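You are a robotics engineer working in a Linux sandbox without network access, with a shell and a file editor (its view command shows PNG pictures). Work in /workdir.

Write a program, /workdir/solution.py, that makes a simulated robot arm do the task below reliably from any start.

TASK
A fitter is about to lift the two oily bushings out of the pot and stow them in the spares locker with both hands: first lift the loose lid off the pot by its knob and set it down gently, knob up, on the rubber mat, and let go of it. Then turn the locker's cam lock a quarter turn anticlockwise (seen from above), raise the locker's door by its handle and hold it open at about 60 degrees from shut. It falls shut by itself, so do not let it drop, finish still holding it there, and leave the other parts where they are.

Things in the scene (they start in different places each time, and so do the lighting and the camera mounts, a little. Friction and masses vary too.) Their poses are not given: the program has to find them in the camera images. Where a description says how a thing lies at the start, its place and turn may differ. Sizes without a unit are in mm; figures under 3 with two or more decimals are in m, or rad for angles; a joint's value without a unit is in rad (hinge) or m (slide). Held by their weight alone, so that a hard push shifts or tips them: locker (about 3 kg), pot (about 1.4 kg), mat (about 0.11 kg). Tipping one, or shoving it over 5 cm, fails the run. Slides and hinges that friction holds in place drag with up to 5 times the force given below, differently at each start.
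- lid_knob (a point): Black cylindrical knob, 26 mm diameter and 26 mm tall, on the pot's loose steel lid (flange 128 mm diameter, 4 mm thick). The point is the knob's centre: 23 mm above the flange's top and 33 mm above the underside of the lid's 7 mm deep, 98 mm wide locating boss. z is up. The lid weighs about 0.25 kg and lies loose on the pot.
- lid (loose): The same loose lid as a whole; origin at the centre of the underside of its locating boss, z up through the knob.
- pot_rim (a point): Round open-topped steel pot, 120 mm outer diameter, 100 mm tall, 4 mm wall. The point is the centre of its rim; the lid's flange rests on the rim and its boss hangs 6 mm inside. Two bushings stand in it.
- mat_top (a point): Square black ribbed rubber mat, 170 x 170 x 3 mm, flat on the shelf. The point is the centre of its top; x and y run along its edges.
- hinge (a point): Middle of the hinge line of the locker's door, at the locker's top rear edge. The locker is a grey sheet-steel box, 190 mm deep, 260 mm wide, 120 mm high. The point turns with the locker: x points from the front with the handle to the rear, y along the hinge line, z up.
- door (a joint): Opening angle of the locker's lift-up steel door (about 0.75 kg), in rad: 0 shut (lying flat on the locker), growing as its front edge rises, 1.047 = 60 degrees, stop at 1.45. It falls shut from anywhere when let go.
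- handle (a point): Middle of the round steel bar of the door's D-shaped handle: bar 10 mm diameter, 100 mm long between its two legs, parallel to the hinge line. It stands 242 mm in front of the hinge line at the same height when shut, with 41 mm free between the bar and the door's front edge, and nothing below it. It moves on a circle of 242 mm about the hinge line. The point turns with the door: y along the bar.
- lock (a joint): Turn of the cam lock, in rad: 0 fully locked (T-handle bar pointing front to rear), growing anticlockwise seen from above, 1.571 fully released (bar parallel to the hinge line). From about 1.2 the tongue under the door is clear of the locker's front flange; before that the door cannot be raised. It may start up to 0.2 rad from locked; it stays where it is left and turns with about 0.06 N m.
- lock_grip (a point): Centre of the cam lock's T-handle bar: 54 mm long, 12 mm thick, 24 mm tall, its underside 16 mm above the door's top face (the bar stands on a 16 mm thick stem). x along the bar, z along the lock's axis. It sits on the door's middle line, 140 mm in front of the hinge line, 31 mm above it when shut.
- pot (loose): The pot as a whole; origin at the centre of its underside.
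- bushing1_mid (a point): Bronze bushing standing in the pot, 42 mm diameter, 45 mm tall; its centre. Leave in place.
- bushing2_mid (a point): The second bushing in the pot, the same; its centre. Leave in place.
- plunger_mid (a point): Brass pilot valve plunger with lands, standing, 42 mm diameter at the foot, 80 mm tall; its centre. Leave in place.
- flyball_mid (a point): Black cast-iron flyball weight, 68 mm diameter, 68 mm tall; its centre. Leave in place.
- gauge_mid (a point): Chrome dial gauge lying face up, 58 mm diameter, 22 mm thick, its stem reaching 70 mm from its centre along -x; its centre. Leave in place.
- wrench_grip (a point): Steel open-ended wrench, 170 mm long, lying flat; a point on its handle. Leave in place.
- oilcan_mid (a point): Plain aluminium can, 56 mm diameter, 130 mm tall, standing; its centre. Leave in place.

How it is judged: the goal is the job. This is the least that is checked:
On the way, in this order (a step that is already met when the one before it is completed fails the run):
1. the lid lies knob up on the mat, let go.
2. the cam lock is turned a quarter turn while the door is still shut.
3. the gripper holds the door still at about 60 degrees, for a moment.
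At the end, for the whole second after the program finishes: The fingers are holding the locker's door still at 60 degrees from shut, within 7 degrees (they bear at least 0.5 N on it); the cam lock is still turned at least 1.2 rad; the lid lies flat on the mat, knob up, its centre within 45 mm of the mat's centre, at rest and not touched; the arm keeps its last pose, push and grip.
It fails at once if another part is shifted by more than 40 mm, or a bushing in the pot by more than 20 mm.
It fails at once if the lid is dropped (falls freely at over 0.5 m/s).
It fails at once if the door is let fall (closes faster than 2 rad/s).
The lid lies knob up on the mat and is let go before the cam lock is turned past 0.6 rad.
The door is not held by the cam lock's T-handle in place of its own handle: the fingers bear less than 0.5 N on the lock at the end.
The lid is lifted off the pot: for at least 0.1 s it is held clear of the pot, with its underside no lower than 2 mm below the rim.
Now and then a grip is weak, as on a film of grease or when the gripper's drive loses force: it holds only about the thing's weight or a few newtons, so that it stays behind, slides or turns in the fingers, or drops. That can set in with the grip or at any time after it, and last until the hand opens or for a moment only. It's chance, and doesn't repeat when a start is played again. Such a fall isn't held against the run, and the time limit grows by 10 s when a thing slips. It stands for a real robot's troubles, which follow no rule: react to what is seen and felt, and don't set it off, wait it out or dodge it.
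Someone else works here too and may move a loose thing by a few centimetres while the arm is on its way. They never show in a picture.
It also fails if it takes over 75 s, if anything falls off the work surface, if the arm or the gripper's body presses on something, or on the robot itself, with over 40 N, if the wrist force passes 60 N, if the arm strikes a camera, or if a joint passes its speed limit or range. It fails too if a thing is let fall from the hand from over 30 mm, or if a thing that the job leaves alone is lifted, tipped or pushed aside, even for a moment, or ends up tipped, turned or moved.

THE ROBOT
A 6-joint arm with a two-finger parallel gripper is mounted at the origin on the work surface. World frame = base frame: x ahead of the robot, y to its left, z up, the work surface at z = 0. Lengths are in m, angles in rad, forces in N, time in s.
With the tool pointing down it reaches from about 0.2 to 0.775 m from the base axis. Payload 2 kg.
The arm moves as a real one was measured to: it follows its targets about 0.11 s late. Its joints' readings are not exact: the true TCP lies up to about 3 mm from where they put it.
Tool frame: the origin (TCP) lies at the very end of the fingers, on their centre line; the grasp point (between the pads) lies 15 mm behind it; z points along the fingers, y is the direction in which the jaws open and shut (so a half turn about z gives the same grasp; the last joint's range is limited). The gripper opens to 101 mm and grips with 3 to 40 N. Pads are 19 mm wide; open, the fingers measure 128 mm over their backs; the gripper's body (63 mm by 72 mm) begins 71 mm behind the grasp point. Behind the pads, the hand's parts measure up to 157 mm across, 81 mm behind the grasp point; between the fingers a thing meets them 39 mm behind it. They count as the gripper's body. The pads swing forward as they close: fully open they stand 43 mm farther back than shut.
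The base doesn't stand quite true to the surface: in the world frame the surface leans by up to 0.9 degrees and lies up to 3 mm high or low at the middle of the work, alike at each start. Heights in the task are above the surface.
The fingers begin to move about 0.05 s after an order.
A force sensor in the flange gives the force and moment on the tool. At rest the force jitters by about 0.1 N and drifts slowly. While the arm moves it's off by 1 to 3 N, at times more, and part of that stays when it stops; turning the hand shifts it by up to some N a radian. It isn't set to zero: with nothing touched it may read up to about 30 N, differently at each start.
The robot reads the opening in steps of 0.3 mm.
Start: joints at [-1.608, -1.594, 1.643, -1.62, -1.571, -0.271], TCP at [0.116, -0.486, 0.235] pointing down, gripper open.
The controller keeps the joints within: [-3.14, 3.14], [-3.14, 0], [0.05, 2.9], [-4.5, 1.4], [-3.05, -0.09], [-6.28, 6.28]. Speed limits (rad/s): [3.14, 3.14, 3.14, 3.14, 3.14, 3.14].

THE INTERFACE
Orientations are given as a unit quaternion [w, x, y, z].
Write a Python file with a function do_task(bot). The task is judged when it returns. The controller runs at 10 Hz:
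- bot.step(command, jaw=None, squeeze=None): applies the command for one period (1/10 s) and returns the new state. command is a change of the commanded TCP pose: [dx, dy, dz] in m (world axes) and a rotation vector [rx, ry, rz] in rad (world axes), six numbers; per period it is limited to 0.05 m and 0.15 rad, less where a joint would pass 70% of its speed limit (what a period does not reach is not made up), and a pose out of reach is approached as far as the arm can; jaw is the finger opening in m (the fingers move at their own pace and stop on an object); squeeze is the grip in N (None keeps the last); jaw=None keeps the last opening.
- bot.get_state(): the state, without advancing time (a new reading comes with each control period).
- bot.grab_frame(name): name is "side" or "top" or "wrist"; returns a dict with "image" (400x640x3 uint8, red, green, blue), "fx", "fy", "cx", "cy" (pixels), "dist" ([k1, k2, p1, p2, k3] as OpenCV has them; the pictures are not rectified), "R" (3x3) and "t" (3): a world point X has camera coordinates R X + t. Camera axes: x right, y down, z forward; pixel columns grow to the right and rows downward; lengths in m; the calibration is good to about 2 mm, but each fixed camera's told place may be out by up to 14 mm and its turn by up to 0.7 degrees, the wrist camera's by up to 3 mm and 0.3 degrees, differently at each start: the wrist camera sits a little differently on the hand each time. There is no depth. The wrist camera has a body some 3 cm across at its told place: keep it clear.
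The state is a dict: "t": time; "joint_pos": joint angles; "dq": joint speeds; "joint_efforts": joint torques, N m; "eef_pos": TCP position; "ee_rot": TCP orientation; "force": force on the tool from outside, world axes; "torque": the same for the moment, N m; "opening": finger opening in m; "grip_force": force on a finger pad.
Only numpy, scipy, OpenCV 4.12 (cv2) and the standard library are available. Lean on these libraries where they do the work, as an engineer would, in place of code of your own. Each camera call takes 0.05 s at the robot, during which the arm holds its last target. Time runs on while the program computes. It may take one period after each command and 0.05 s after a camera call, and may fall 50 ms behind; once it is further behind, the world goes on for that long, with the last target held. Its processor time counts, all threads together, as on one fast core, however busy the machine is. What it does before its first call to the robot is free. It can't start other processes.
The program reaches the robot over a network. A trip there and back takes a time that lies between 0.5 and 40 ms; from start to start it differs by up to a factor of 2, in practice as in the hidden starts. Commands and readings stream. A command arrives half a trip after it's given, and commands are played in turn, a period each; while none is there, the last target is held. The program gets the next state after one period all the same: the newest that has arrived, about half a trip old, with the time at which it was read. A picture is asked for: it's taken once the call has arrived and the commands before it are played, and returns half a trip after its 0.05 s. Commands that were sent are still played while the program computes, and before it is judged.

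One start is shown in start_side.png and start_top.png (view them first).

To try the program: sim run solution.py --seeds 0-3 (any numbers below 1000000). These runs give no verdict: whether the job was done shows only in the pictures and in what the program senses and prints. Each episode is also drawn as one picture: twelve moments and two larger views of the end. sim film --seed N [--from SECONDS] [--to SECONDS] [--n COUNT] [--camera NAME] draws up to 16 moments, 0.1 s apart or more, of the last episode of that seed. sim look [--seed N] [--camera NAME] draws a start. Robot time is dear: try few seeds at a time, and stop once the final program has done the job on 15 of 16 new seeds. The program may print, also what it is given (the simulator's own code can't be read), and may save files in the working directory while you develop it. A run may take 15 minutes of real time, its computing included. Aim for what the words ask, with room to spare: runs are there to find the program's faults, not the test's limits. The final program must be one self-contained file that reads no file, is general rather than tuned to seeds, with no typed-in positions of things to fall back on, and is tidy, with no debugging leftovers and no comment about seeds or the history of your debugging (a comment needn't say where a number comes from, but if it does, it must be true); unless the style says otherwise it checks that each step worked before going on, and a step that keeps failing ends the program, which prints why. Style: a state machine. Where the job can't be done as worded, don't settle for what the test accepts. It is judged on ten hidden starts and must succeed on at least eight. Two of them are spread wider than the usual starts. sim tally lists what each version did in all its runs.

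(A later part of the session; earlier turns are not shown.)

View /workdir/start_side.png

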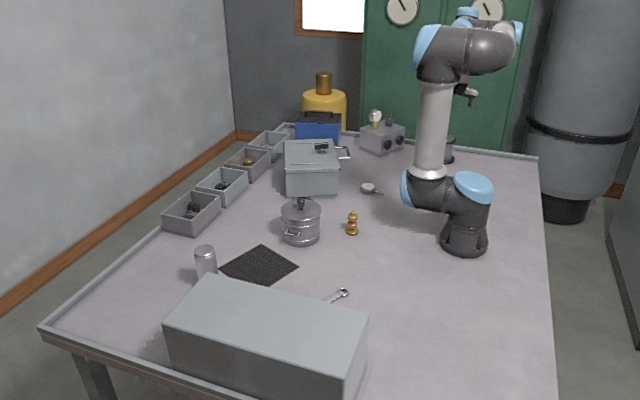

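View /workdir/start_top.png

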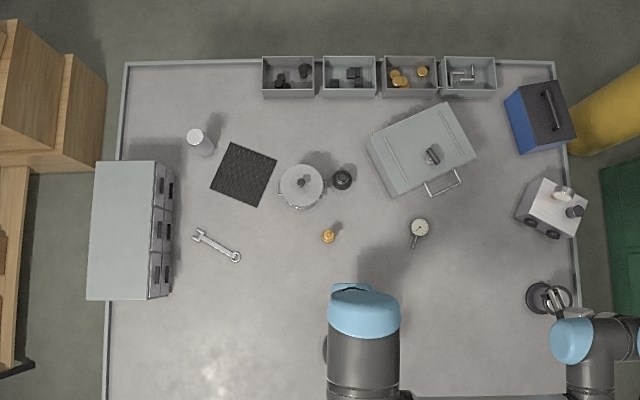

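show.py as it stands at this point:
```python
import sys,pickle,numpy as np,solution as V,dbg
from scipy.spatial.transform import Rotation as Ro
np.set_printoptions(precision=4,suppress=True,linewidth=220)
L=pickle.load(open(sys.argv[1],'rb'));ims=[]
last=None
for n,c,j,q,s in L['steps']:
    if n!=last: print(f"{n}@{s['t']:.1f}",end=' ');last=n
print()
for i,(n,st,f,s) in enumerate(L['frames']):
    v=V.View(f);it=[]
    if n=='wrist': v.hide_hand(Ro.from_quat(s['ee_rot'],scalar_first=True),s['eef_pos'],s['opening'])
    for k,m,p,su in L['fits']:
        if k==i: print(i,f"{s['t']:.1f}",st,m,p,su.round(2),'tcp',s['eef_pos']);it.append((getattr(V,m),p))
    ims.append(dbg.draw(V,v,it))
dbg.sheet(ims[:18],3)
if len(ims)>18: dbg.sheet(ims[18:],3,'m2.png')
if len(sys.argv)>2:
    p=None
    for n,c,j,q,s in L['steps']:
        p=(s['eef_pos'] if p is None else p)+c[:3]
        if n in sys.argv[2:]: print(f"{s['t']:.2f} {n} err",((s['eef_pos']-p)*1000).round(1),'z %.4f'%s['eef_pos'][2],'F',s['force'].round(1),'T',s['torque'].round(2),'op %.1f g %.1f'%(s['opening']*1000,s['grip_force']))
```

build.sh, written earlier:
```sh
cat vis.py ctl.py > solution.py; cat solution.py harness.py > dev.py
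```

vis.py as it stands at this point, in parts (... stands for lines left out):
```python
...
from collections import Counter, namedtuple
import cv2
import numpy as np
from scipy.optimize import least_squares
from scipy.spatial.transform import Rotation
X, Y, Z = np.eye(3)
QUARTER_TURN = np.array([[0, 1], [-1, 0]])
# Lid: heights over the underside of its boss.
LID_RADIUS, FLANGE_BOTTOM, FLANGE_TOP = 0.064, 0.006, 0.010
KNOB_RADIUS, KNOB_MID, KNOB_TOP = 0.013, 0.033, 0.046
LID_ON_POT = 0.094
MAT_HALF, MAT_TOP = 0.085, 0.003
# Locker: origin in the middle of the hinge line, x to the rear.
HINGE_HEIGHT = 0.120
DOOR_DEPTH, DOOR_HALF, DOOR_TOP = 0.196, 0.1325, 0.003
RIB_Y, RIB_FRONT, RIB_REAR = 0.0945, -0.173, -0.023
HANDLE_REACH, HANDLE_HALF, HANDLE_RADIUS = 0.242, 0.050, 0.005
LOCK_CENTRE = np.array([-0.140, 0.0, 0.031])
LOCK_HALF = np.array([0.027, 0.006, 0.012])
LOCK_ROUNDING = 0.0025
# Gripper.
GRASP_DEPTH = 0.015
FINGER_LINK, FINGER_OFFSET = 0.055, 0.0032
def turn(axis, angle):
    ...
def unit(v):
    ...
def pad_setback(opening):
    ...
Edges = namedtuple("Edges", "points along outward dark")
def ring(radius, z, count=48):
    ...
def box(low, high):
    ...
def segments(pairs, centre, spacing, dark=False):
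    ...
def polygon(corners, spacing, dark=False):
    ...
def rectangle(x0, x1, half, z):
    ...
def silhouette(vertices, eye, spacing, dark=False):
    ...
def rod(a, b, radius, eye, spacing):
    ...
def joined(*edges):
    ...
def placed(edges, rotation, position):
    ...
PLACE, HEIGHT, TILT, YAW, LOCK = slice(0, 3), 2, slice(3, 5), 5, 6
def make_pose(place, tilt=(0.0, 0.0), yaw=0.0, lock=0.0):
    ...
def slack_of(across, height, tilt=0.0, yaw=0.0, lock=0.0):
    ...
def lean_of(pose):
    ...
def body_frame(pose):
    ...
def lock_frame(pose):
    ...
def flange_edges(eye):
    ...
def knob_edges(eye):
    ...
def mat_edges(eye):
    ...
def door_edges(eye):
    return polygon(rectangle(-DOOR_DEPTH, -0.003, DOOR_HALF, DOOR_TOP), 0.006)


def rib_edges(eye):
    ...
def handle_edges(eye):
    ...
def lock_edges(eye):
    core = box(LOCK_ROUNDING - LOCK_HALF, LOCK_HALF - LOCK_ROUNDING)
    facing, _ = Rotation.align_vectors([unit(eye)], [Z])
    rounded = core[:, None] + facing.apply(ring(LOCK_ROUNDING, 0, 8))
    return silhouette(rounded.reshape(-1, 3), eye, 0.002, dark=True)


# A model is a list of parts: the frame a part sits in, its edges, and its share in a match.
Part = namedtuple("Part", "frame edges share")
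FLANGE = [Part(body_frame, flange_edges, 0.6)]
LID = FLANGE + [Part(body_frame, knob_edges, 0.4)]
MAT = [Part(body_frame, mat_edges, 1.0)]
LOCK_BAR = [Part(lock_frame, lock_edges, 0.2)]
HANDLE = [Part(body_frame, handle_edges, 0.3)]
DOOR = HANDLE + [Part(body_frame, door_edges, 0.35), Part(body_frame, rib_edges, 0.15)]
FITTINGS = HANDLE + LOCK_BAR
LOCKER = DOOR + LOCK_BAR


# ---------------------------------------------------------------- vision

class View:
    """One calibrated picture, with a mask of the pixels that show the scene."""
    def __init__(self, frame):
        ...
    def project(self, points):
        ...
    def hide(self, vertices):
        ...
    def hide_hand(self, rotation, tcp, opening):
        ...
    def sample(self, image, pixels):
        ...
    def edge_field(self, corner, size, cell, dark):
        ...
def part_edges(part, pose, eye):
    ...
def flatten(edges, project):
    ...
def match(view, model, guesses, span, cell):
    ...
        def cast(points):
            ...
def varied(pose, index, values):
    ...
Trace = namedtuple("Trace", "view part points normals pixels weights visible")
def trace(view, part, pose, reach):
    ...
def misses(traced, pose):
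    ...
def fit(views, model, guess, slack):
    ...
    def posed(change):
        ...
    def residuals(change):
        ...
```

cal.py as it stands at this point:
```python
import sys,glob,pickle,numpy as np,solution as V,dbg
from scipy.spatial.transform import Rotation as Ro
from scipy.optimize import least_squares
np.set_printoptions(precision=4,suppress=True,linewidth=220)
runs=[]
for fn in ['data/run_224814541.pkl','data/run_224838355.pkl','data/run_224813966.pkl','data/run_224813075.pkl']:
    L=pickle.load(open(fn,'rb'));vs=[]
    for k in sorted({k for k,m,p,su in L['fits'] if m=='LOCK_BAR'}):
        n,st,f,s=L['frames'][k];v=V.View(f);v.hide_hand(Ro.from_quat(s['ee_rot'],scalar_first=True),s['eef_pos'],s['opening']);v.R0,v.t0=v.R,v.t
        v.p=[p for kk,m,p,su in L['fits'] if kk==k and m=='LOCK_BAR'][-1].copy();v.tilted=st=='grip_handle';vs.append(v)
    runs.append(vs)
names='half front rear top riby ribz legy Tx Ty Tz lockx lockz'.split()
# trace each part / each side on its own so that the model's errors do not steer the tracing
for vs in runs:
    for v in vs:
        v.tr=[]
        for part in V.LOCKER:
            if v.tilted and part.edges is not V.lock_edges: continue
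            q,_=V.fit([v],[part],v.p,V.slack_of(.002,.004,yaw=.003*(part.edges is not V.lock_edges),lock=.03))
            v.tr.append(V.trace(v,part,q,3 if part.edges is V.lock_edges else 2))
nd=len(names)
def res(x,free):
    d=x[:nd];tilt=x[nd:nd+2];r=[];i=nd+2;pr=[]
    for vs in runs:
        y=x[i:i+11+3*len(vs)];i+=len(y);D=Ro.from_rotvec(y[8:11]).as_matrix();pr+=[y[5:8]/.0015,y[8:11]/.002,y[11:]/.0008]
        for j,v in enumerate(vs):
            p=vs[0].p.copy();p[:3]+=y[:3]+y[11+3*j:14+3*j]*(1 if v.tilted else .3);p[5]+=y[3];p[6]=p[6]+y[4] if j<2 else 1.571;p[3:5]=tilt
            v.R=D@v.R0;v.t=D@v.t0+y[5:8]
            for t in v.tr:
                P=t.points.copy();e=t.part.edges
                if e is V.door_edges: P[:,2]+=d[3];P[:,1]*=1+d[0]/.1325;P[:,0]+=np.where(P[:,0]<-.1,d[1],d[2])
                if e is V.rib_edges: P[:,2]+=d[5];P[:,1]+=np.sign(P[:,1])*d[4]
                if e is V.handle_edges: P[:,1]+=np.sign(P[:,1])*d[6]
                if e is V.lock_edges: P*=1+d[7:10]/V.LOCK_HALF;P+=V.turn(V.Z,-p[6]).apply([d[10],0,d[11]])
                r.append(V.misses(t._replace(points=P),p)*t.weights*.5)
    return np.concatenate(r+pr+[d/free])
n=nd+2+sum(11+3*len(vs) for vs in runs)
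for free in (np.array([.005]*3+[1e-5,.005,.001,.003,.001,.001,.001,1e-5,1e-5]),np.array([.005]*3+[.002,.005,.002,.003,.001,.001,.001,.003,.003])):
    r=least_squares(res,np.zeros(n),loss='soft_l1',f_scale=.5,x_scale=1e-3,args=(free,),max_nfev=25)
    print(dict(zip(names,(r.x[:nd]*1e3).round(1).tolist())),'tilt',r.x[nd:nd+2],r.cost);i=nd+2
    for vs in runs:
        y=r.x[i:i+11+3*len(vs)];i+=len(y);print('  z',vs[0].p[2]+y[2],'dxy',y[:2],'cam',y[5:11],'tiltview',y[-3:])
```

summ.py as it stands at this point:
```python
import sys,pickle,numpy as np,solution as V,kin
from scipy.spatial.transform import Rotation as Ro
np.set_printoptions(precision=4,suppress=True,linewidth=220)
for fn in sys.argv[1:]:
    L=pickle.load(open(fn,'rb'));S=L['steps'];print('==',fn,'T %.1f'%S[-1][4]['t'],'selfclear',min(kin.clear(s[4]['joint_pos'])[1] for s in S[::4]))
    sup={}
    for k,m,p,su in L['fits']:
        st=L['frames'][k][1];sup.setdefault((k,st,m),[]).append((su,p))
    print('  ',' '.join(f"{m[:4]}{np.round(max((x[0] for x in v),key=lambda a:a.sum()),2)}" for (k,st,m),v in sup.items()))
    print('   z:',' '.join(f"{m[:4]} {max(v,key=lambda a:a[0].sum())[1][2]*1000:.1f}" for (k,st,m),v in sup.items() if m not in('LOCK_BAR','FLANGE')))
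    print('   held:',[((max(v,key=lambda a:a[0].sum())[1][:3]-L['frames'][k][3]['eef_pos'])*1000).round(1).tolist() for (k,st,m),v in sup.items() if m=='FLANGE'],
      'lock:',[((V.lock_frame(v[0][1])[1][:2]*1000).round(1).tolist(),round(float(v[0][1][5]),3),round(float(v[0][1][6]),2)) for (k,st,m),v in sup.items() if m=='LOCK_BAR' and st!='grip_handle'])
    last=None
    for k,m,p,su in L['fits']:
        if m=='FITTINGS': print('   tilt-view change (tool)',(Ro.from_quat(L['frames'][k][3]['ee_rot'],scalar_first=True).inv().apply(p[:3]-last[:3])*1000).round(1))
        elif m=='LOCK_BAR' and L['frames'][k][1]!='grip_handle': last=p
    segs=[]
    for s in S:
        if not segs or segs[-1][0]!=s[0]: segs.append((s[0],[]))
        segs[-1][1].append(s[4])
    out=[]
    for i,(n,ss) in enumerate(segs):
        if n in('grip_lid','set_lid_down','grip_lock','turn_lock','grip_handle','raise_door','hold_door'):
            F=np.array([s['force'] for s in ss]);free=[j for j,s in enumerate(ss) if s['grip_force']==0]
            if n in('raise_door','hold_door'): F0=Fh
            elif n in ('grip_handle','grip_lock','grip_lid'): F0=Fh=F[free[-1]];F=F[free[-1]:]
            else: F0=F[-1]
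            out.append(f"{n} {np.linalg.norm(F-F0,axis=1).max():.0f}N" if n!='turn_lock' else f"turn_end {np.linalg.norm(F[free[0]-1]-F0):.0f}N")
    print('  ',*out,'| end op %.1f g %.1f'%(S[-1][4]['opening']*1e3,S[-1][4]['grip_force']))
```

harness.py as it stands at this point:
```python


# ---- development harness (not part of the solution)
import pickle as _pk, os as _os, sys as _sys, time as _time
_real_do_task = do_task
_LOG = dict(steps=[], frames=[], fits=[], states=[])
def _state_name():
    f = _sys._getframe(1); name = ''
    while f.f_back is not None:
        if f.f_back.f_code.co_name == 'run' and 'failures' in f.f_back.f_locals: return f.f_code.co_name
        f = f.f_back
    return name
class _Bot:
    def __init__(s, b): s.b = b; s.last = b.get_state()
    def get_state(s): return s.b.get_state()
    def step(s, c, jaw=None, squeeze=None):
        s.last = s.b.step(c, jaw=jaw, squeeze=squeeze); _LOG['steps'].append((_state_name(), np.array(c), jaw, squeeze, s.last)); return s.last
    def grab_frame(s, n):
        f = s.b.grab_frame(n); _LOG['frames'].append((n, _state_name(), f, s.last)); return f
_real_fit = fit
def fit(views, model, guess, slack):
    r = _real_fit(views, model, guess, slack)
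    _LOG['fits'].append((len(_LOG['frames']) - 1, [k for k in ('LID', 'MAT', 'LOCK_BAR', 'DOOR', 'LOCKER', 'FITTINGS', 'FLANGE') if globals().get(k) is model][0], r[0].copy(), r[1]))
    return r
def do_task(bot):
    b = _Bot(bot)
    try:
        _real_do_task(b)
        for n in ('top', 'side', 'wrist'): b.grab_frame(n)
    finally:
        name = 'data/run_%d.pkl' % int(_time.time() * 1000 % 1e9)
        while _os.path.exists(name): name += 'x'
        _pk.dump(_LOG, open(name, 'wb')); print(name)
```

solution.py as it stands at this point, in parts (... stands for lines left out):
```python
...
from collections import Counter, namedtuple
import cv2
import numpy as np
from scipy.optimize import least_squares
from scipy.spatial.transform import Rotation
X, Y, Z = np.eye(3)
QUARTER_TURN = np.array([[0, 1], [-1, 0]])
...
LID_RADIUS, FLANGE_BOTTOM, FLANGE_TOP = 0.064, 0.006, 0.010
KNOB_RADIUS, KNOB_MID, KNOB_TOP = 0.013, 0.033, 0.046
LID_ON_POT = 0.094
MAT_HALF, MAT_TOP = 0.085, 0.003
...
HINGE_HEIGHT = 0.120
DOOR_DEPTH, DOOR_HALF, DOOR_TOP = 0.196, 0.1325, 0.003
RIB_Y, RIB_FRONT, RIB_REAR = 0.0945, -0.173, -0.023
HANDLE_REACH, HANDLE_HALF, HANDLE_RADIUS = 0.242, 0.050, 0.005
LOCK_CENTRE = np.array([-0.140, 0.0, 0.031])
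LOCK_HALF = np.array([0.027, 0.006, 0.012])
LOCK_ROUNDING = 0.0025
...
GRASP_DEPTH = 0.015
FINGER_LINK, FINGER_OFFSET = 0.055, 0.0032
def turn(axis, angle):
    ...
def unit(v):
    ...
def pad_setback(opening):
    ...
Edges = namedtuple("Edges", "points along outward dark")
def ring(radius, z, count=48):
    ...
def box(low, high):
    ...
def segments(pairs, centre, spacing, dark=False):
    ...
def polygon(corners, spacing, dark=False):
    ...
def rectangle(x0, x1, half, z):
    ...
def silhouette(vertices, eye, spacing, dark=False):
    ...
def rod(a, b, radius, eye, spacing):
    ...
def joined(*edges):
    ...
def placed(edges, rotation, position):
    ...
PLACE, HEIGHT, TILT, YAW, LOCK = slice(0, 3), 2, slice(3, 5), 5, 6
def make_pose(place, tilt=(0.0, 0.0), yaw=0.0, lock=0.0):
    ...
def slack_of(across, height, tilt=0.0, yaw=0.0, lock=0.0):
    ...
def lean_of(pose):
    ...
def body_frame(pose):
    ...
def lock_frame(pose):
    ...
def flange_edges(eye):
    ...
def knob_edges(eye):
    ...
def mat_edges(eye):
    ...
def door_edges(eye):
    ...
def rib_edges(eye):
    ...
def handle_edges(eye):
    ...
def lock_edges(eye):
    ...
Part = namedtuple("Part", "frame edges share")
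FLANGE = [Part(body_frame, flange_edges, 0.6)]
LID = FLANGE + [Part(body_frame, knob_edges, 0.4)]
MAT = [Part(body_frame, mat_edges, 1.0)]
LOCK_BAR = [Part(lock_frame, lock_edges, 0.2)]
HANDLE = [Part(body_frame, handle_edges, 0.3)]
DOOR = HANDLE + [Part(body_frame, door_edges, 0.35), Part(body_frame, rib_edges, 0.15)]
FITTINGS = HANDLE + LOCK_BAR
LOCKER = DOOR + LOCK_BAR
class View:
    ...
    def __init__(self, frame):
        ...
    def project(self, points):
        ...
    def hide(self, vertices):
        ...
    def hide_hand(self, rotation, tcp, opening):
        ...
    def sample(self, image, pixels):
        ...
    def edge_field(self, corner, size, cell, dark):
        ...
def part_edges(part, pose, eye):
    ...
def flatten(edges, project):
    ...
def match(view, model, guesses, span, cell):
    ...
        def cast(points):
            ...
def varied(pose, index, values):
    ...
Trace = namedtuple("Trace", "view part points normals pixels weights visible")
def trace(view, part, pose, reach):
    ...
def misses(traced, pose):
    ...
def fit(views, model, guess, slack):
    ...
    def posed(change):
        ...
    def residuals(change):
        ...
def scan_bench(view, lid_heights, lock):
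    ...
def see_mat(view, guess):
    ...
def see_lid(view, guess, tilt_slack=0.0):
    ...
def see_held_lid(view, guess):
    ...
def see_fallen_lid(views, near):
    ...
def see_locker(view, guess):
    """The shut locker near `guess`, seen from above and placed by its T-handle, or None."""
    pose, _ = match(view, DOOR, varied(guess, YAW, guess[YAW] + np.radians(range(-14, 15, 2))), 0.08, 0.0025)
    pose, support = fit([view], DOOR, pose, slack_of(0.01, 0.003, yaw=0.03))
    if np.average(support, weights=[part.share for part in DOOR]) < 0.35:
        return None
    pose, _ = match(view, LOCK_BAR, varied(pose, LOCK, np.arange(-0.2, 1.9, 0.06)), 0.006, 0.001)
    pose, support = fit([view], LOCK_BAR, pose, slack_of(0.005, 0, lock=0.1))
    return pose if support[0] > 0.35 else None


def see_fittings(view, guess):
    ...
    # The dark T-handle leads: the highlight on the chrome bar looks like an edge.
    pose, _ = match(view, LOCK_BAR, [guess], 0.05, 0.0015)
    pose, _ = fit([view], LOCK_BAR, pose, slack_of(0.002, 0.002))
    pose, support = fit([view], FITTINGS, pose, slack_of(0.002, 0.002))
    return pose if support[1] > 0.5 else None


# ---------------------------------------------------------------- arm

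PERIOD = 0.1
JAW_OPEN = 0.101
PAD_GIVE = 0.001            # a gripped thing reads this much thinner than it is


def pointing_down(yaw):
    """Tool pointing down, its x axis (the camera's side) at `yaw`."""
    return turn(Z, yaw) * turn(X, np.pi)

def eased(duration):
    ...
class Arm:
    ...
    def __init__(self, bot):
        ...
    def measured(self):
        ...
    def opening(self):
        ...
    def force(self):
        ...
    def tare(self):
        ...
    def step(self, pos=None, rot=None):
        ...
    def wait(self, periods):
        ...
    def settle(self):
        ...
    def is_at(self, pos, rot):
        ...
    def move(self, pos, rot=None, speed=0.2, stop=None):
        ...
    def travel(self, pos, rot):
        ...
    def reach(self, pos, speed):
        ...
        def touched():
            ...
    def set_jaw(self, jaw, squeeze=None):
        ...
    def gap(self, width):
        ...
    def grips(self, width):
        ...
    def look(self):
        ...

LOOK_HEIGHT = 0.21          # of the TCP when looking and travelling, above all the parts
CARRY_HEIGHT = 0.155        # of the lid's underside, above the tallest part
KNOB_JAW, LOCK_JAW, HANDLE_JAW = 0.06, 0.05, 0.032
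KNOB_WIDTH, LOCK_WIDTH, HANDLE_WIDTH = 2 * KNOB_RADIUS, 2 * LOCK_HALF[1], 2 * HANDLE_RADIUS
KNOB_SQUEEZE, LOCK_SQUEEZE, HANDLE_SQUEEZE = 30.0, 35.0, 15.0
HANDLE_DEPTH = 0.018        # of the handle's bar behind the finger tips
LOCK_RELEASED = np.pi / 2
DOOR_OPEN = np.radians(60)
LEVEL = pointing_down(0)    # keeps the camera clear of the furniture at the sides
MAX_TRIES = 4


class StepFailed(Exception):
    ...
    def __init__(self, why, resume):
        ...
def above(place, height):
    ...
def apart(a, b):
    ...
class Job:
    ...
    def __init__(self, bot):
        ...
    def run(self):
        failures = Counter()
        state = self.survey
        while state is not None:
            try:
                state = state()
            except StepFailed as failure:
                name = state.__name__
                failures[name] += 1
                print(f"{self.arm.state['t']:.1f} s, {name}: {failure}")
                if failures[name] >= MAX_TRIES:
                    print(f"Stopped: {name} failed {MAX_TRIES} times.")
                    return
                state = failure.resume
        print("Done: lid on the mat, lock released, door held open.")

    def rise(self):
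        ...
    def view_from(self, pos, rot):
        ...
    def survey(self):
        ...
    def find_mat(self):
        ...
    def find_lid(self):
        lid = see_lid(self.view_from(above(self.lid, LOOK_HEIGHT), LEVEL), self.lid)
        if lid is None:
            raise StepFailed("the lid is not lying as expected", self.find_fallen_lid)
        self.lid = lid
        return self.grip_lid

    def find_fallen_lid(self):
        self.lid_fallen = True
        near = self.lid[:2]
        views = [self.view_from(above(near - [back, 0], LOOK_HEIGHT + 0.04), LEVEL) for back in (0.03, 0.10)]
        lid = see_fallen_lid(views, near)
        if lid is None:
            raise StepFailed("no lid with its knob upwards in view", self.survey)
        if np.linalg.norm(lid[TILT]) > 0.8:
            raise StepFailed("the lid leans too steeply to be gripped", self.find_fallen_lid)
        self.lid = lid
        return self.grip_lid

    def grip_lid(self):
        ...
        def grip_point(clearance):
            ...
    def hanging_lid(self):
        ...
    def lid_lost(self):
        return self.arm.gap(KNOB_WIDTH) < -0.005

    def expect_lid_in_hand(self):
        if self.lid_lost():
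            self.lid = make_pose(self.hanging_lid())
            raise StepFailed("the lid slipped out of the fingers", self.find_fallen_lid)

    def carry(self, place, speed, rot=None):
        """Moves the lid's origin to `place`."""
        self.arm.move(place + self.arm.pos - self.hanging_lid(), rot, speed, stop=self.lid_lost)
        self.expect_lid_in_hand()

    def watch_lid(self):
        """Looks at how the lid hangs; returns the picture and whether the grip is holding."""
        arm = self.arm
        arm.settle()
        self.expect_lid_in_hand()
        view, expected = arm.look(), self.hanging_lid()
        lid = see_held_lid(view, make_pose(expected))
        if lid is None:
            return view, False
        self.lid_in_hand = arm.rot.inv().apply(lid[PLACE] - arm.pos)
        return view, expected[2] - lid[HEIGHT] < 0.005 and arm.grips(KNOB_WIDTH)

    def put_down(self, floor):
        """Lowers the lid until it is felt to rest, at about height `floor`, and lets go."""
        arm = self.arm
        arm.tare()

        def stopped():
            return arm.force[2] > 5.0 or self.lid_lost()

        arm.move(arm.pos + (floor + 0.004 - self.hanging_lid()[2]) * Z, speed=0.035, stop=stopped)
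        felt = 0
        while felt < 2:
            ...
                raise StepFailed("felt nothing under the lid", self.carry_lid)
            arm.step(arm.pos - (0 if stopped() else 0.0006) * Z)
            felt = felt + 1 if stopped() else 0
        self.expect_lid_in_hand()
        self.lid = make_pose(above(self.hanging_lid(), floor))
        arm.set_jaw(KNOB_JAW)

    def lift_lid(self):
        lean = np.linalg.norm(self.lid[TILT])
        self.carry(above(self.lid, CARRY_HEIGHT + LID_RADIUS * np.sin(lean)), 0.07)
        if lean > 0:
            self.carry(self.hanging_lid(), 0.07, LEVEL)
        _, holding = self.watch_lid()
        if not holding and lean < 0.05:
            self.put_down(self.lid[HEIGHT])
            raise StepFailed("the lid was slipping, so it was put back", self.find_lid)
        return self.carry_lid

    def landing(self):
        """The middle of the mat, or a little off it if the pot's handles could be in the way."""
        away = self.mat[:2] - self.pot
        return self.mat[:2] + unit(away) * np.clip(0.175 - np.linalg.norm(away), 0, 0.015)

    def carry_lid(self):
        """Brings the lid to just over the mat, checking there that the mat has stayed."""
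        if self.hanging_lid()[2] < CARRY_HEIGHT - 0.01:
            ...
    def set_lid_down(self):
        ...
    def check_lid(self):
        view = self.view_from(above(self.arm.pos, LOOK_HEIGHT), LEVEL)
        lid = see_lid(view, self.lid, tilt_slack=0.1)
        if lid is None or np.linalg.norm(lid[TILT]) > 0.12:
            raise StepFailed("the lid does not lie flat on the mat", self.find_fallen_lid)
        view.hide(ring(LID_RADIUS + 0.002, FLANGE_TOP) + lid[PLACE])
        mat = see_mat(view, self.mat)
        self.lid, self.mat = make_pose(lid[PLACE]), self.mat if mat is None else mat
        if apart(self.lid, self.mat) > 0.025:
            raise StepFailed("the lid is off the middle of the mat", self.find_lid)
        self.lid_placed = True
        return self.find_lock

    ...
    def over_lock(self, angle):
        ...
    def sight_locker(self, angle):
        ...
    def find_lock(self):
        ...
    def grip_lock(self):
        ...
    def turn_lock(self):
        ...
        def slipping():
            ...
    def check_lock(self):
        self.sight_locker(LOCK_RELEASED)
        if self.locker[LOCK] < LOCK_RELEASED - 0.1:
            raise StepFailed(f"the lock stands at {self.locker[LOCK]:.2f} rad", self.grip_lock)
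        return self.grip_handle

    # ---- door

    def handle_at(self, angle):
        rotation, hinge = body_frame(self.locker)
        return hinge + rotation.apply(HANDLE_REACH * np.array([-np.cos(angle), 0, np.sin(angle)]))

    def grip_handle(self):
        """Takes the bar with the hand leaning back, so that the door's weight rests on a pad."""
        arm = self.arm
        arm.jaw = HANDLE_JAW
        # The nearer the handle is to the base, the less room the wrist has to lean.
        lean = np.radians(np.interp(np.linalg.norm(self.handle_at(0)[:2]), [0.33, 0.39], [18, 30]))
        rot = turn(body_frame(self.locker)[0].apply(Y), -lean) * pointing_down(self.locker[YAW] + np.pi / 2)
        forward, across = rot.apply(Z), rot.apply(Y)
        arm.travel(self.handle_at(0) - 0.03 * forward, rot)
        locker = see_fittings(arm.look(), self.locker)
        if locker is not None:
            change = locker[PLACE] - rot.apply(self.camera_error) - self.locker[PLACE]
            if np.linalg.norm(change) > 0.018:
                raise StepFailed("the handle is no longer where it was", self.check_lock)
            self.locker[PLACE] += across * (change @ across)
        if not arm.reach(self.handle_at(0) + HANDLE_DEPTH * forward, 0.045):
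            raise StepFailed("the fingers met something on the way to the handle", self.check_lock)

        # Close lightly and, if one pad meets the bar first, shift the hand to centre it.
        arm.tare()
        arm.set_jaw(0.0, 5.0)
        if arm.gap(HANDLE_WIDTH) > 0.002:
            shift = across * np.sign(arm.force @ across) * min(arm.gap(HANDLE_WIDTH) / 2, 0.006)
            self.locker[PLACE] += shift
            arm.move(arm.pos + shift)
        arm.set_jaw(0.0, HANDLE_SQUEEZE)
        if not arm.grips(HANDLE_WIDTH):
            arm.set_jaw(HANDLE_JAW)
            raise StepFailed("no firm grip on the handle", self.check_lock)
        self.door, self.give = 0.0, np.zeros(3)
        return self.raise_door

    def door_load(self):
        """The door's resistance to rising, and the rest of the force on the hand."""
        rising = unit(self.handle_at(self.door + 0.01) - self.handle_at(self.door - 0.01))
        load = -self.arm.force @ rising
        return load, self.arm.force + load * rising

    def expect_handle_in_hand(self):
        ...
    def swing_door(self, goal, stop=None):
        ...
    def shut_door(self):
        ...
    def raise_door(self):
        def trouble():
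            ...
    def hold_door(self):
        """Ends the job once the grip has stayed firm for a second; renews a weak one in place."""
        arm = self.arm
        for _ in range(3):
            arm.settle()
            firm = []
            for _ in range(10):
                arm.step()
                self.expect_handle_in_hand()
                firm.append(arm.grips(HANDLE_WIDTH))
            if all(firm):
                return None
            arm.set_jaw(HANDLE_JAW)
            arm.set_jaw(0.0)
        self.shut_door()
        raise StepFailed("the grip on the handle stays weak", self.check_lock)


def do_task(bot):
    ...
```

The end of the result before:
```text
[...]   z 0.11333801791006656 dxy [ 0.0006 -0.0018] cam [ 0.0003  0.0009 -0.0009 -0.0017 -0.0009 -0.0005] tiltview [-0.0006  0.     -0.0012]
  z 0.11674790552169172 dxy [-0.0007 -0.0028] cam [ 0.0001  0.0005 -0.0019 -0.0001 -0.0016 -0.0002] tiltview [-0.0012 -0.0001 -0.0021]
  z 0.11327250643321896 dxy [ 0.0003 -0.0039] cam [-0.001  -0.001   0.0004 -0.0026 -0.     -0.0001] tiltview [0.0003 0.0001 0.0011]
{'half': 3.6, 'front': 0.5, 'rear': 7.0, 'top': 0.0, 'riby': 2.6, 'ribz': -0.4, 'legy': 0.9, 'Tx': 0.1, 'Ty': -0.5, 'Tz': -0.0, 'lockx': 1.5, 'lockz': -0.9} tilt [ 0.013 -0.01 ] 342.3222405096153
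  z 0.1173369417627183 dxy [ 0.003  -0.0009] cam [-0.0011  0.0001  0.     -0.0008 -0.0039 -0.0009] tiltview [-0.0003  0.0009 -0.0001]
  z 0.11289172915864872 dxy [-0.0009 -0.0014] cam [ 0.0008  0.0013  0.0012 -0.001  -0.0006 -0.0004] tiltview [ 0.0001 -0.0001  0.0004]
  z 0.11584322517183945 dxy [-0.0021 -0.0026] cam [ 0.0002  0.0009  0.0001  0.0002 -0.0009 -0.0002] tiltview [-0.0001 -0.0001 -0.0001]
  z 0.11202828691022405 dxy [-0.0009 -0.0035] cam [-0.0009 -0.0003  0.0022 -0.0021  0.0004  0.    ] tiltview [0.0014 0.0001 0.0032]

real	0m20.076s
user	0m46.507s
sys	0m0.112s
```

```bash
cd /workdir; python3 - <<'E'
s=open('vis.py').read()
s=s.replace("DOOR_DEPTH, DOOR_HALF, DOOR_TOP = 0.196, 0.1325, 0.003","DOOR_DEPTH, DOOR_HALF, DOOR_TOP = 0.196, 0.135, 0.003")
s=s.replace("rectangle(-DOOR_DEPTH, -0.003,","rectangle(-DOOR_DEPTH, 0.002,")
s=s.replace("= 0.0945, -0.173, -0.023","= 0.096, -0.173, -0.021")
s=s.replace("    core = box(LOCK_ROUNDING - LOCK_HALF, LOCK_HALF - LOCK_ROUNDING)\n","    inner = LOCK_HALF - LOCK_ROUNDING - 0.0004      # the dark bar looks a little slimmer than it is\n    core = box(-inner, inner)\n")
open('vis.py','w').write(s)
E
sh build.sh; cat > t11.py <<'E'
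import sys,glob,pickle,numpy as np,solution as V,dbg
from scipy.spatial.transform import Rotation as Ro
np.set_printoptions(precision=4,suppress=True,linewidth=220)
for fn in ['data/run_224814541.pkl','data/run_224838355.pkl','data/run_224813966.pkl','data/run_224813075.pkl']:
  L=pickle.load(open(fn,'rb'));print(fn)
  for tl in (0,.01):
    for k in sorted({k for k,m,p,su in L['fits'] if m=='LOCK_BAR'}):
        n,st,f,s=L['frames'][k];v=V.View(f);R=Ro.from_quat(s['ee_rot'],scalar_first=True);v.hide_hand(R,s['eef_pos'],s['opening'])
        if st!='grip_handle':
            g=[p for kk,m,p,su in L['fits'] if kk==k and m=='LOCK_BAR'][-1]
            p,_=V.match(v,V.DOOR,V.varied(g,5,g[5]+np.radians(range(-13,15,2))),.08,.0025)
            p,su=V.fit([v],V.DOOR,p,V.slack_of(.01,.005,tl,yaw=.03))
            q,_=V.match(v,V.LOCK_BAR,V.varied(p,6,np.arange(-.2,1.9,.06)),.006,.001);q,s2=V.fit([v],V.LOCK_BAR,q,V.slack_of(.005,0,lock=.1))
            print('  ',tl,V.lock_frame(q)[1],q[3:],(q-p)[:2],su.round(2),s2.round(2))
        else:
            a,_=V.match(v,V.LOCK_BAR,[q],.05,.0015);a,s1=V.fit([v],V.LOCK_BAR,a,V.slack_of(.002,.002));b,s2=V.fit([v],V.FITTINGS,a,V.slack_of(.002,.002))
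            c,s3=V.fit([v],V.LOCK_BAR,V.match(v,V.LOCK_BAR,[q],.05,.0015)[0],V.slack_of(.005,0))
            print('      tilt',R.inv().apply(a[:3]-q[:3])*1e3,s1,R.inv().apply(b[:3]-q[:3])*1e3,s2,R.inv().apply(c[:3]-q[:3])*1e3,s3)
E
python3 t11.py
```

```text
data/run_224814541.pkl
   0 [ 0.586  -0.0967  0.1494] [0.     0.     0.6788 0.1648] [-0.0004 -0.0002] [0.98 0.87 0.59] [0.98]
   0 [ 0.5855 -0.0932  0.1484] [0.     0.     0.6865 0.1627] [-0.0002 -0.001 ] [0.6  0.84 0.49] [1.]
   0 [ 0.5838 -0.096   0.1491] [0.     0.     0.6807 1.5594] [-0.0005  0.0003] [0.78 0.94 0.34] [1.]
      tilt [ 1.5819 -4.7202 -0.906 ] [0.9625] [ 0.9573 -3.7524  0.988 ] [0.6866 0.975 ] [ 2.4434 -6.0404 -3.4864] [0.95]
   0.01 [ 0.5861 -0.0969  0.149 ] [-0.0007 -0.0105  0.6798  0.1674] [ 0.0001 -0.0002] [0.76 0.89 0.59] [0.98]
   0.01 [ 0.5854 -0.0934  0.1478] [ 0.0005 -0.0038  0.6858  0.1631] [ 0.0003 -0.001 ] [0.56 0.79 0.43] [1.]
   0.01 [ 0.584  -0.0961  0.1485] [-0.0001 -0.0121  0.6799  1.5591] [0.0005 0.0001] [0.95 0.95 0.54] [1.]
      tilt [ 1.5917 -4.2444 -0.9204] [0.975] [ 0.9605 -3.2593  1.0044] [0.7313 0.975 ] [ 2.3487 -5.3208 -3.071 ] [0.975]
data/run_224838355.pkl
   0 [ 0.4852 -0.3412  0.1451] [ 0.      0.     -0.1158  0.1385] [-0.0005  0.0002] [0.54 0.94 0.51] [0.96]
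   0 [ 0.4832 -0.3402  0.1434] [ 0.      0.     -0.1131  0.1388] [-0.0006 -0.0011] [0.87 0.95 0.41] [0.99]
   0 [ 0.4842 -0.3397  0.145 ] [ 0.      0.     -0.1151  1.5543] [-0.0001  0.0002] [0.59 0.94 0.53] [0.81]
      tilt [-0.0759 -2.7308 -1.2711] [1.] [-0.0487 -2.799  -1.3279] [0.6765 1.    ] [ 0.09   -2.9585 -1.7073] [1.]
   0.01 [ 0.4852 -0.3415  0.1443] [ 0.0026 -0.0123 -0.1161  0.1432] [0.0003 0.    ] [0.57 0.93 0.5 ] [0.96]
   0.01 [ 0.4832 -0.3402  0.1433] [-0.0026  0.0011 -0.1125  0.1381] [-0.0007 -0.0013] [0.87 0.9  0.42] [1.]
   0.01 [ 0.4843 -0.3399  0.1444] [ 0.0011 -0.0088 -0.1156  1.5533] [0.0005 0.    ] [0.6  0.92 0.47] [0.91]
      tilt [ 0.1437 -2.5236 -1.8023] [1.] [ 0.0274 -2.3289 -1.4029] [0.6324 1.    ] [-0.0451 -2.2688 -1.3093] [1.]
data/run_224813966.pkl
   0 [ 0.5009 -0.2043  0.1498] [ 0.      0.     -0.1851  0.0865] [-0.0011 -0.0032] [0.84 0.94 0.34] [0.99]
   0 [ 0.502  -0.2054  0.1463] [ 0.      0.     -0.1769  0.0857] [-0.0005 -0.0014] [0.91 0.84 0.45] [0.78]
   0 [ 0.5011 -0.204   0.1493] [ 0.      0.     -0.186   1.5658] [-0.0002  0.0002] [0.98 0.8  0.58] [0.78]
      tilt [-0.3146 -4.2026 -0.918 ] [0.975] [ 0.1421 -4.8717 -1.8011] [0.7424 0.95  ] [ 0.5026 -5.3424 -3.0837] [0.95]
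   0.01 [ 0.5009 -0.2044  0.1496] [-0.0029 -0.0032 -0.1842  0.0864] [-0.0008 -0.0035] [0.89 0.96 0.45] [0.99]
   0.01 [ 0.502  -0.2054  0.1464] [ 0.0014  0.0012 -0.1775  0.0867] [-0.0006 -0.0012] [0.83 0.83 0.45] [0.78]
   0.01 [ 0.5011 -0.2042  0.1489] [ 0.0074 -0.0073 -0.1849  1.5652] [0.0004 0.0003] [0.99 0.79 0.55] [0.8]
      tilt [-0.1893 -4.071  -1.251 ] [0.975] [ 0.0516 -4.6213 -2.1317] [0.7424 0.9625] [ 0.4056 -4.854  -2.8018] [0.975]
data/run_224813075.pkl
   0 [ 0.5387 -0.1911  0.1437] [ 0.      0.     -0.3193  0.0757] [0.0003 0.0001] [0.72 0.81 0.33] [0.85]
   0 [ 0.54   -0.1911  0.1424] [ 0.      0.     -0.3129  0.0699] [ 0.0004 -0.0013] [0.87 0.87 0.63] [0.84]
   0 [ 0.5389 -0.1909  0.1446] [ 0.      0.     -0.3013  1.5482] [-0.0013 -0.004 ] [0.77 0.67 0.26] [1.]
      tilt [-0.068  -0.4737 -0.7102] [0.95] [ 0.7375 -1.5009 -2.3811] [0.2    0.9375] [-0.3034 -0.1482 -0.0856] [0.95]
   0.01 [ 0.5388 -0.1915  0.1428] [-0.0063 -0.01   -0.318   0.079 ] [ 0.001  -0.0005] [0.89 0.77 0.33] [0.86]
   0.01 [ 0.5402 -0.191   0.1429] [ 0.0128  0.0018 -0.3185  0.0772] [ 0.0002 -0.    ] [0.87 0.85 0.2 ] [0.8]
   0.01 [ 0.5388 -0.1908  0.1448] [ 0.0144  0.0058 -0.3019  1.5501] [-0.002  -0.0038] [0.73 0.67 0.51] [1.]
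      tilt [-0.0622 -0.5613 -0.6923] [0.9375] [ 0.0674 -0.5766 -0.6318] [0.6812 0.9375] [-0.2657 -0.2863 -0.1653] [0.9375]
```

```bash
cd /workdir; python3 show.py data/run_224838355.pkl lift_lid grip_lid | grep -E "^(8\.[6-9]|9\.|find_mat@)"; python3 show.py data/run_224813075.pkl set_lid_down | tail -22;  python3 show.py data/run_224813966.pkl set_lid_down | tail -12
```

```text
find_mat@1.1 find_lid@4.8 grip_lid@6.4 lift_lid@9.0 find_fallen_lid@9.7 grip_lid@13.7 lift_lid@17.7 carry_lid@19.2 set_lid_down@23.0 check_lid@25.5 find_lock@27.3 grip_lock@31.6 turn_lock@34.5 check_lock@37.4 grip_handle@39.2 raise_door@42.5 hold_door@46.3 
8.62 grip_lid err [-0.3  0.  -0. ] z 0.1122 F [ -0.7  -1.3 -11.1] T [ 0.15 -0.05 -0.01] op 44.5 g 0.0
8.72 grip_lid err [-0.3  0.   0. ] z 0.1122 F [ -0.6  -1.2 -11. ] T [ 0.19 -0.04  0.01] op 31.8 g 0.0
8.82 grip_lid err [-0.1  0.1  0.3] z 0.1125 F [-0.2 -1.8 -8.9] T [ 0.22 -0.06  0.  ] op 24.9 g 27.6
8.92 grip_lid err [-0.1  0.1  0.3] z 0.1125 F [-0.6 -1.9 -8.3] T [ 0.19 -0.03 -0.01] op 24.9 g 27.6
9.02 lift_lid err [-0.2  0.  -1.7] z 0.1126 F [ -0.6  -1.3 -11.9] T [ 0.35 -0.07 -0.02] op 25.4 g 11.7
9.12 lift_lid err [-0.4 -0.  -5.6] z 0.1142 F [ -0.5  -1.2 -11.7] T [ 0.29 -0.04 -0.01] op 25.4 g 9.6
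9.22 lift_lid err [-0.4 -0.1 -8.8] z 0.1192 F [ -0.3  -1.6 -12.9] T [ 0.13 -0.04 -0.  ] op 25.4 g 8.0
9.32 lift_lid err [ -0.4  -0.1 -10.8] z 0.1267 F [ -0.8  -1.7 -12.1] T [ 0.1  -0.04  0.01] op 25.4 g 8.7
9.42 lift_lid err [ -0.3  -0.1 -11.6] z 0.1359 F [ -1.   -1.5 -11.8] T [ 0.08 -0.04 -0.  ] op 24.9 g 8.6
9.52 lift_lid err [ -0.2   0.  -11.3] z 0.1458 F [ -0.9  -1.8 -11.5] T [ 0.17 -0.02 -0.01] op 11.3 g 0.0
9.62 lift_lid err [0.1 0.2 7.6] z 0.1534 F [-0.6 -1.1 -8.9] T [ 0.19 -0.04 -0.02] op 0.0 g 0.0
12.43 set_lid_down err [-0.6 -0.   5.3] z 0.0354 F [-5.9 -1.7 -5. ] T [-0.03  0.13 -0.02] op 24.9 g 26.8
12.53 set_lid_down err [-0.6 -0.   4.8] z 0.0303 F [-5.5 -2.  -4.9] T [-0.04  0.12 -0.02] op 24.9 g 26.8
12.62 set_lid_down err [-0.6 -0.1  3.6] z 0.0260 F [-5.9 -1.5 -4.4] T [-0.02  0.15 -0.02] op 24.9 g 26.8
12.72 set_lid_down err [-0.7 -0.   1.6] z 0.0228 F [-5.7 -1.5 -4.8] T [-0.03  0.14 -0.03] op 24.9 g 26.8
12.82 set_lid_down err [-0.7 -0.1  0.6] z 0.0212 F [-5.6 -1.8 -4.8] T [-0.03  0.12 -0.03] op 24.9 g 26.8
12.93 set_lid_down err [-0.6 -0.   0.5] z 0.0205 F [-6.  -1.7 -4.6] T [-0.04  0.14 -0.02] op 24.9 g 26.8
13.03 set_lid_down err [-0.6 -0.   0.4] z 0.0198 F [-5.8 -1.8 -4.5] T [-0.03  0.13 -0.03] op 24.9 g 26.8
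13.12 set_lid_down err [-0.6 -0.   0.5] z 0.0193 F [-5.5 -1.7 -4.8] T [-0.03  0.13 -0.02] op 24.9 g 26.8
13.22 set_lid_down err [-0.6 -0.   0.5] z 0.0187 F [-5.7 -1.8 -4.7] T [-0.01  0.14 -0.02] op 24.9 g 26.8
13.32 set_lid_down err [-0.6 -0.   0.5] z 0.0181 F [-5.8 -1.4 -4.2] T [-0.01  0.12 -0.02] op 24.9 g 26.8
13.43 set_lid_down err [-0.6 -0.1  0.5] z 0.0174 F [-5.5 -1.2 -4.6] T [-0.02  0.12 -0.02] op 24.9 g 26.8
13.53 set_lid_down err [-0.6 -0.   0.5] z 0.0168 F [-5.7 -1.7 -4.5] T [-0.02  0.13 -0.02] op 24.9 g 26.8
13.62 set_lid_down err [-0.6 -0.   0.4] z 0.0162 F [-5.6 -1.3 -4.8] T [-0.03  0.12 -0.02] op 24.9 g 26.8
13.72 set_lid_down err [-0.6 -0.   0.5] z 0.0157 F [-5.7 -1.5 -4.5] T [-0.    0.13 -0.02] op 24.9 g 26.8
13.82 set_lid_down err [-0.6 -0.   0.4] z 0.0150 F [-5.6 -1.7 -4.7] T [-0.03  0.12 -0.03] op 24.9 g 26.8
13.93 set_lid_down err [-0.5 -0.1  0.8] z 0.0148 F [-11.7  -2.    8.1] T [-0.1   2.13 -0.03] op 24.9 g 28.0
14.03 set_lid_down err [-0.5 -0.   0.7] z 0.0147 F [-15.3  -2.3  14.1] T [-0.14  3.2  -0.03] op 24.9 g 28.6
14.12 set_lid_down err [-0.4 -0.   0.4] z 0.0144 F [-5.5 -1.3 -2.5] T [-0.03  0.1  -0.02] op 28.9 g 0.0
14.22 set_lid_down err [-0.4 -0.1  0.1] z 0.0141 F [-5.4 -1.6 -2.5] T [-0.02  0.14 -0.03] op 41.6 g 0.0
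14.32 set_lid_down err [-0.4 -0.   0. ] z 0.0140 F [-5.7 -1.6 -2.5] T [-0.02  0.15 -0.03] op 54.3 g 0.0
14.43 set_lid_down err [-0.4 -0.1  0. ] z 0.0140 F [-5.7 -1.6 -2.3] T [-0.03  0.11 -0.02] op 60.1 g 0.0
14.53 set_lid_down err [-0.4 -0.   0. ] z 0.0140 F [-5.5 -1.4 -2.6] T [-0.02  0.14 -0.03] op 60.1 g 0.0
13.79 set_lid_down err [-0.6 -0.1  0.4] z 0.0238 F [ 2.1  0.1 -2.3] T [ 0.02 -0.06  0.01] op 24.9 g 27.0
13.89 set_lid_down err [-0.5 -0.1  0.4] z 0.0233 F [ 2.2  0.  -2.7] T [ 0.01 -0.06 -0.  ] op 24.9 g 27.0
13.99 set_lid_down err [-0.6 -0.1  0.4] z 0.0227 F [ 2.1  0.  -2.4] T [ 0.01 -0.06  0.  ] op 24.9 g 27.0
14.09 set_lid_down err [-0.6 -0.2  0.4] z 0.0220 F [ 1.8  0.3 -2.7] T [ 0.02 -0.06  0.  ] op 24.9 g 27.0
14.19 set_lid_down err [-0.5 -0.1  0.4] z 0.0215 F [ 1.7 -0.  -1.4] T [-0.07  0.1   0.01] op 24.9 g 27.2
14.29 set_lid_down err [-0.5 -0.2  0.7] z 0.0212 F [-1.8 -2.5  6.9] T [-0.62  1.29  0.06] op 24.9 g 28.3
14.39 set_lid_down err [-0.4 -0.1  0.6] z 0.0211 F [-5.  -3.7 12.3] T [-1.01  2.17  0.06] op 24.9 g 28.8
14.49 set_lid_down err [-0.3 -0.1  0.4] z 0.0209 F [2.5 0.5 0.5] T [ 0.03 -0.07  0.01] op 28.9 g 0.0
14.59 set_lid_down err [-0.3 -0.1  0.1] z 0.0205 F [1.9 0.5 0.5] T [-0.   -0.04  0.01] op 41.6 g 0.0
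14.69 set_lid_down err [-0.3 -0.1  0. ] z 0.0205 F [1.8 0.3 0.5] T [-0.   -0.04  0.  ] op 54.3 g 0.0
14.79 set_lid_down err [-0.3 -0.1  0.1] z 0.0205 F [1.8 0.6 0.1] T [ 0.01 -0.04  0.01] op 60.1 g 0.0
14.89 set_lid_down err [-0.3 -0.   0.1] z 0.0205 F [1.7 0.6 0.2] T [ 0.01 -0.03  0.  ] op 60.1 g 0.0
```

```bash
cd /workdir; python3 - <<'E'
s=open('vis.py').read()
s=s.replace('''HANDLE = [Part(body_frame, handle_edges, 0.3)]
DOOR = HANDLE + [Part(body_frame, door_edges, 0.35), Part(body_frame, rib_edges, 0.15)]
FITTINGS = HANDLE + LOCK_BAR
''','''DOOR = [Part(body_frame, handle_edges, 0.3), Part(body_frame, door_edges, 0.35),
        Part(body_frame, rib_edges, 0.15)]
''')
open('vis.py','w').write(s)
s=open('ctl.py').read()
def rep(a,b):
    global s
    assert s.count(a)==1,a
    s=s.replace(a,b)
a=s.index('    pose, support = fit([view], DOOR');b=s.index('# ---------------------------------------------------------------- arm')
s=s[:a]+'''    pose, _ = fit([view], DOOR, pose, slack_of(0.01, 0.005, yaw=0.03))
    pose, _ = match(view, LOCK_BAR, varied(pose, LOCK, np.arange(-0.2, 1.9, 0.06)), 0.008, 0.001)
    pose, door_support = fit([view], LOCKER, pose, slack_of(0.005, 0.005, yaw=0.03, lock=0.1))
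    pose, bar_support = fit([view], LOCK_BAR, pose, slack_of(0.005, 0, lock=0.1))
    return pose if door_support.mean() > 0.4 and bar_support[0] > 0.45 else None


def see_locker_aslant(view, guess):
    """The shut locker shifted from `guess` so that its dark T-handle fits the picture, or None."""
    pose, _ = match(view, LOCK_BAR, [guess], 0.05, 0.0015)
    pose, support = fit([view], LOCK_BAR, pose, slack_of(0.002, 0.002))
    return pose if support[0] > 0.6 else None


'''+s[b:]
rep("see_fittings(arm.look()","see_locker_aslant(arm.look()")
rep("            self.locker[PLACE] += across * (change @ across)\n","""            # Aim a hair high: the lower pad then lifts the door, where the upper would press on it.
            self.locker[PLACE] += across * (change @ across + 0.001)
""")
a=s.index('        def stopped():');b=s.index('        self.expect_lid_in_hand()\n        self.lid = make_pose(above(self.hanging')
s=s[:a]+'''        def stopped(force=4.0):
            return arm.force[2] > force or self.lid_lost()

        gap = self.hanging_lid()[2] - floor
        if gap > 0.004:
            arm.move(arm.pos - (gap - 0.004) * Z, speed=0.035, stop=stopped)
        felt = 0
        while felt < 2:
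            if self.hanging_lid()[2] < floor - 0.02:
                raise StepFailed("felt nothing under the lid", self.carry_lid)
            # After the first touch the hand stops, and the lid's weight must stay off it.
            felt = felt + 1 if stopped(1.5 if felt else 4.0) else 0
            arm.step(above(arm.pos, arm.measured()[0][2]) if felt else arm.pos - 0.0006 * Z)
'''+s[b:]
rep('''    def carry(self, place, speed, rot=None):
        """Moves the lid's origin to `place`."""
        self.arm.move(place + self.arm.pos - self.hanging_lid(), rot, speed, stop=self.lid_lost)
        self.expect_lid_in_hand()
''','''    def carry(self, place, speed, rot=None, stop_if_weak=False):
        """Moves the lid's origin to `place`, squeezing harder if the grip weakens."""
        arm = self.arm

        def stop():
            weak = not arm.grips(KNOB_WIDTH)
            if weak:
                arm.squeeze = MAX_SQUEEZE
            return self.lid_lost() or (weak and stop_if_weak)

        arrived = arm.move(place + arm.pos - self.hanging_lid(), rot, speed, stop)
        self.expect_lid_in_hand()
        return arrived
''')
a=s.index('    def lift_lid(self)');b=s.index('    def landing(self)')
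s=s[:a]+'''    def lift_lid(self):
        """Lifts straight up; a slipping lid is put back, if it lay flat, to be gripped afresh."""
        lean = np.linalg.norm(self.lid[TILT])
        lay_flat = lean < 0.06
        lifted = self.carry(above(self.lid, CARRY_HEIGHT + LID_RADIUS * np.sin(lean)), 0.07, stop_if_weak=lay_flat)
        if lean > 0:
            self.carry(self.hanging_lid(), 0.07, LEVEL)
        _, holding = self.watch_lid()
        if lay_flat and not (lifted and holding):
            self.put_down(self.lid[HEIGHT])
            raise StepFailed("the grip on the lid was failing, so it was put back", self.find_lid)
        return self.carry_lid

'''+s[b:]
rep('''        self.lid = lid
        return self.grip_lid

    def grip_lid''','''        self.lid = lid
        on_mat = apart(lid, self.mat) < ON_MAT and lid[HEIGHT] < 0.012 and np.linalg.norm(lid[TILT]) < 0.06
        return self.check_lid if on_mat else self.grip_lid

    def grip_lid''')
rep("view = self.view_from(above(self.arm.pos, LOOK_HEIGHT), LEVEL)","view = self.view_from(above(self.lid, LOOK_HEIGHT), LEVEL)")
rep("apart(self.lid, self.mat) > 0.025","apart(self.lid, self.mat) > ON_MAT")
rep("LOCK_RELEASED = np","ON_MAT = 0.025              # greatest distance between the lid's centre and the mat's\nLOCK_RELEASED = np")
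rep("JAW_OPEN = 0.101\n","JAW_OPEN, MAX_SQUEEZE = 0.101, 40.0\n")
rep('''    def door_load(self):''','''    def door_angle(self):
        """The door's angle, from where the arm holds its handle."""
        (rotation, hinge), (pos, rot) = body_frame(self.locker), self.arm.measured()
        x, _, z = rotation.inv().apply(pos - HANDLE_DEPTH * rot.apply(Z) - hinge)
        return np.arctan2(z, -x)

    def door_load(self):''')
rep('''            if all(firm):
                return None
''','''            if abs(self.door_angle() - DOOR_OPEN) > np.radians(3):
                break
            if all(firm):
                return None
            print(f"{arm.state['t']:.1f} s, hold_door: gripping afresh while the door rests on the lower pad")
''')
rep('"the grip on the handle stays weak"','"the door is not held firmly at its angle"')
rep('print("Done: lid on the mat, lock released, door held open.")','''print(f"Done: lid {1000 * apart(self.lid, self.mat):.0f} mm from the mat's centre, "
              f"lock at {self.locker[LOCK]:.2f} rad, door held at {np.degrees(self.door_angle()):.0f} degrees.")''')
open('ctl.py','w').write(s)
E
sed -i "s/'FITTINGS', //" harness.py; sh build.sh
python3 - <<'E'
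s=open('/workdir/summ.py').read()
s=s.replace("if m=='FITTINGS': print","if m=='LOCK_BAR' and L['frames'][k][1]=='grip_handle': print").replace("m not in('LOCK_BAR','FLANGE')","m not in('LOCK_BAR','FLANGE','DOOR')").replace("for (k,st,m),v in sup.items()))\n    print('   z","for (k,st,m),v in sup.items() if m!='DOOR'))\n    print('   z")
open('/workdir/summ.py','w').write(s)
E
cat > inject1.py <<'E'

_cnt = Counter(); _done = set()
_step0 = _Bot.step
def _step(s, c, jaw=None, squeeze=None):
    st = dict(_step0(s, c, jaw, squeeze)); n = _LOG['steps'][-1][0]; _cnt[n] += 1
    for name, k, key, val in (('lift_lid', 5, 'grip_force', 8.0), ('turn_lock', 11, 'opening', .02), ('raise_door', 12, 'grip_force', 2.0), ('hold_door', 6, 'grip_force', 2.0)):
        if n == name and k <= _cnt[n] < k + 2: st[key] = val
    return st
_Bot.step = _step
E
cat dev.py inject1.py > dev_fake.py; sim run dev_fake.py --seeds 5 | tee out.txt; python3 summ.py $(grep -o 'data/run_[0-9]*.pklx*' out.txt)
```

```text
seed 5: ran (66.11 s, 2.24 s of it while the program computed)
  peaks (forces smoothed over 0.04 s; joint_speed as a share of its limit): {'wrist_N': 22.78, 'joint_speed': 0.6}
  printed:
    12.3 s, lift_lid: the grip on the lid was failing, so it was put back
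    37.2 s, check_lock: the lock stands at 0.83 rad
    51.4 s, raise_door: the grip on the handle is failing
    62.6 s, hold_door: gripping afresh while the door rests on the lower pad
    Done: lid 2 mm from the mat's centre, lock at 1.57 rad, door held at 60 degrees.
    data/run_225061270.pkl
seed 5 drawn, picture: /workdir/pics/film_8_5.png
1 run
== data/run_225061270.pkl T 64.6 selfclear 0.136
   MAT[1.] LID[0.95 0.97] LID[0.92 0.81] LID[0.67 0.81] FLAN[0.96] LID[0.96 0.97] LID[0.91 0.88] LID[0.79 0.84] FLAN[0.96] FLAN[0.93] MAT[1.] LID[1. 1.] MAT[1.] LOCK[0.93 0.71 0.55 0.96] LOCK[0.96] LOCK[0.57 0.85 0.46 0.99] LOCK[1.] LOCK[0.95 0.66 0.59 0.98] LOCK[0.99] LOCK[0.83 0.76 0.66 0.94] LOCK[0.89] LOCK[0.96] LOCK[0.9  0.67 0.58 0.91] LOCK[0.79] LOCK[0.96]
   z: MAT 1.3 LID 89.7 LID 90.3 LID 89.6 LID 89.8 LID 90.2 LID 89.4 MAT 2.1 LID 2.5 MAT 1.2 LOCK 114.9 LOCK 112.1 LOCK 114.8 LOCK 115.1 LOCK 114.8
   held: [[-0.1, 0.2, -16.4], [-0.1, 0.2, -16.6], [0.6, 0.1, -16.0]] lock: [([487.6, -189.9], 0.065, 0.16), ([489.6, -192.6], 0.073, 0.16), ([487.6, -189.9], 0.065, 0.83), ([487.5, -189.6], 0.067, 1.57), ([488.5, -190.0], 0.069, 1.57)]
   tilt-view change (tool) [ 0.  -2.7 -0.7]
   tilt-view change (tool) [ 0.1 -2.4 -0.8]
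   grip_lid 3N grip_lid 2N set_lid_down 11N grip_lock 10N turn_end 5N grip_lock 4N turn_end 5N grip_handle 6N raise_door 22N grip_handle 6N raise_door 7N hold_door 5N | end op 9.0 g 13.8
```

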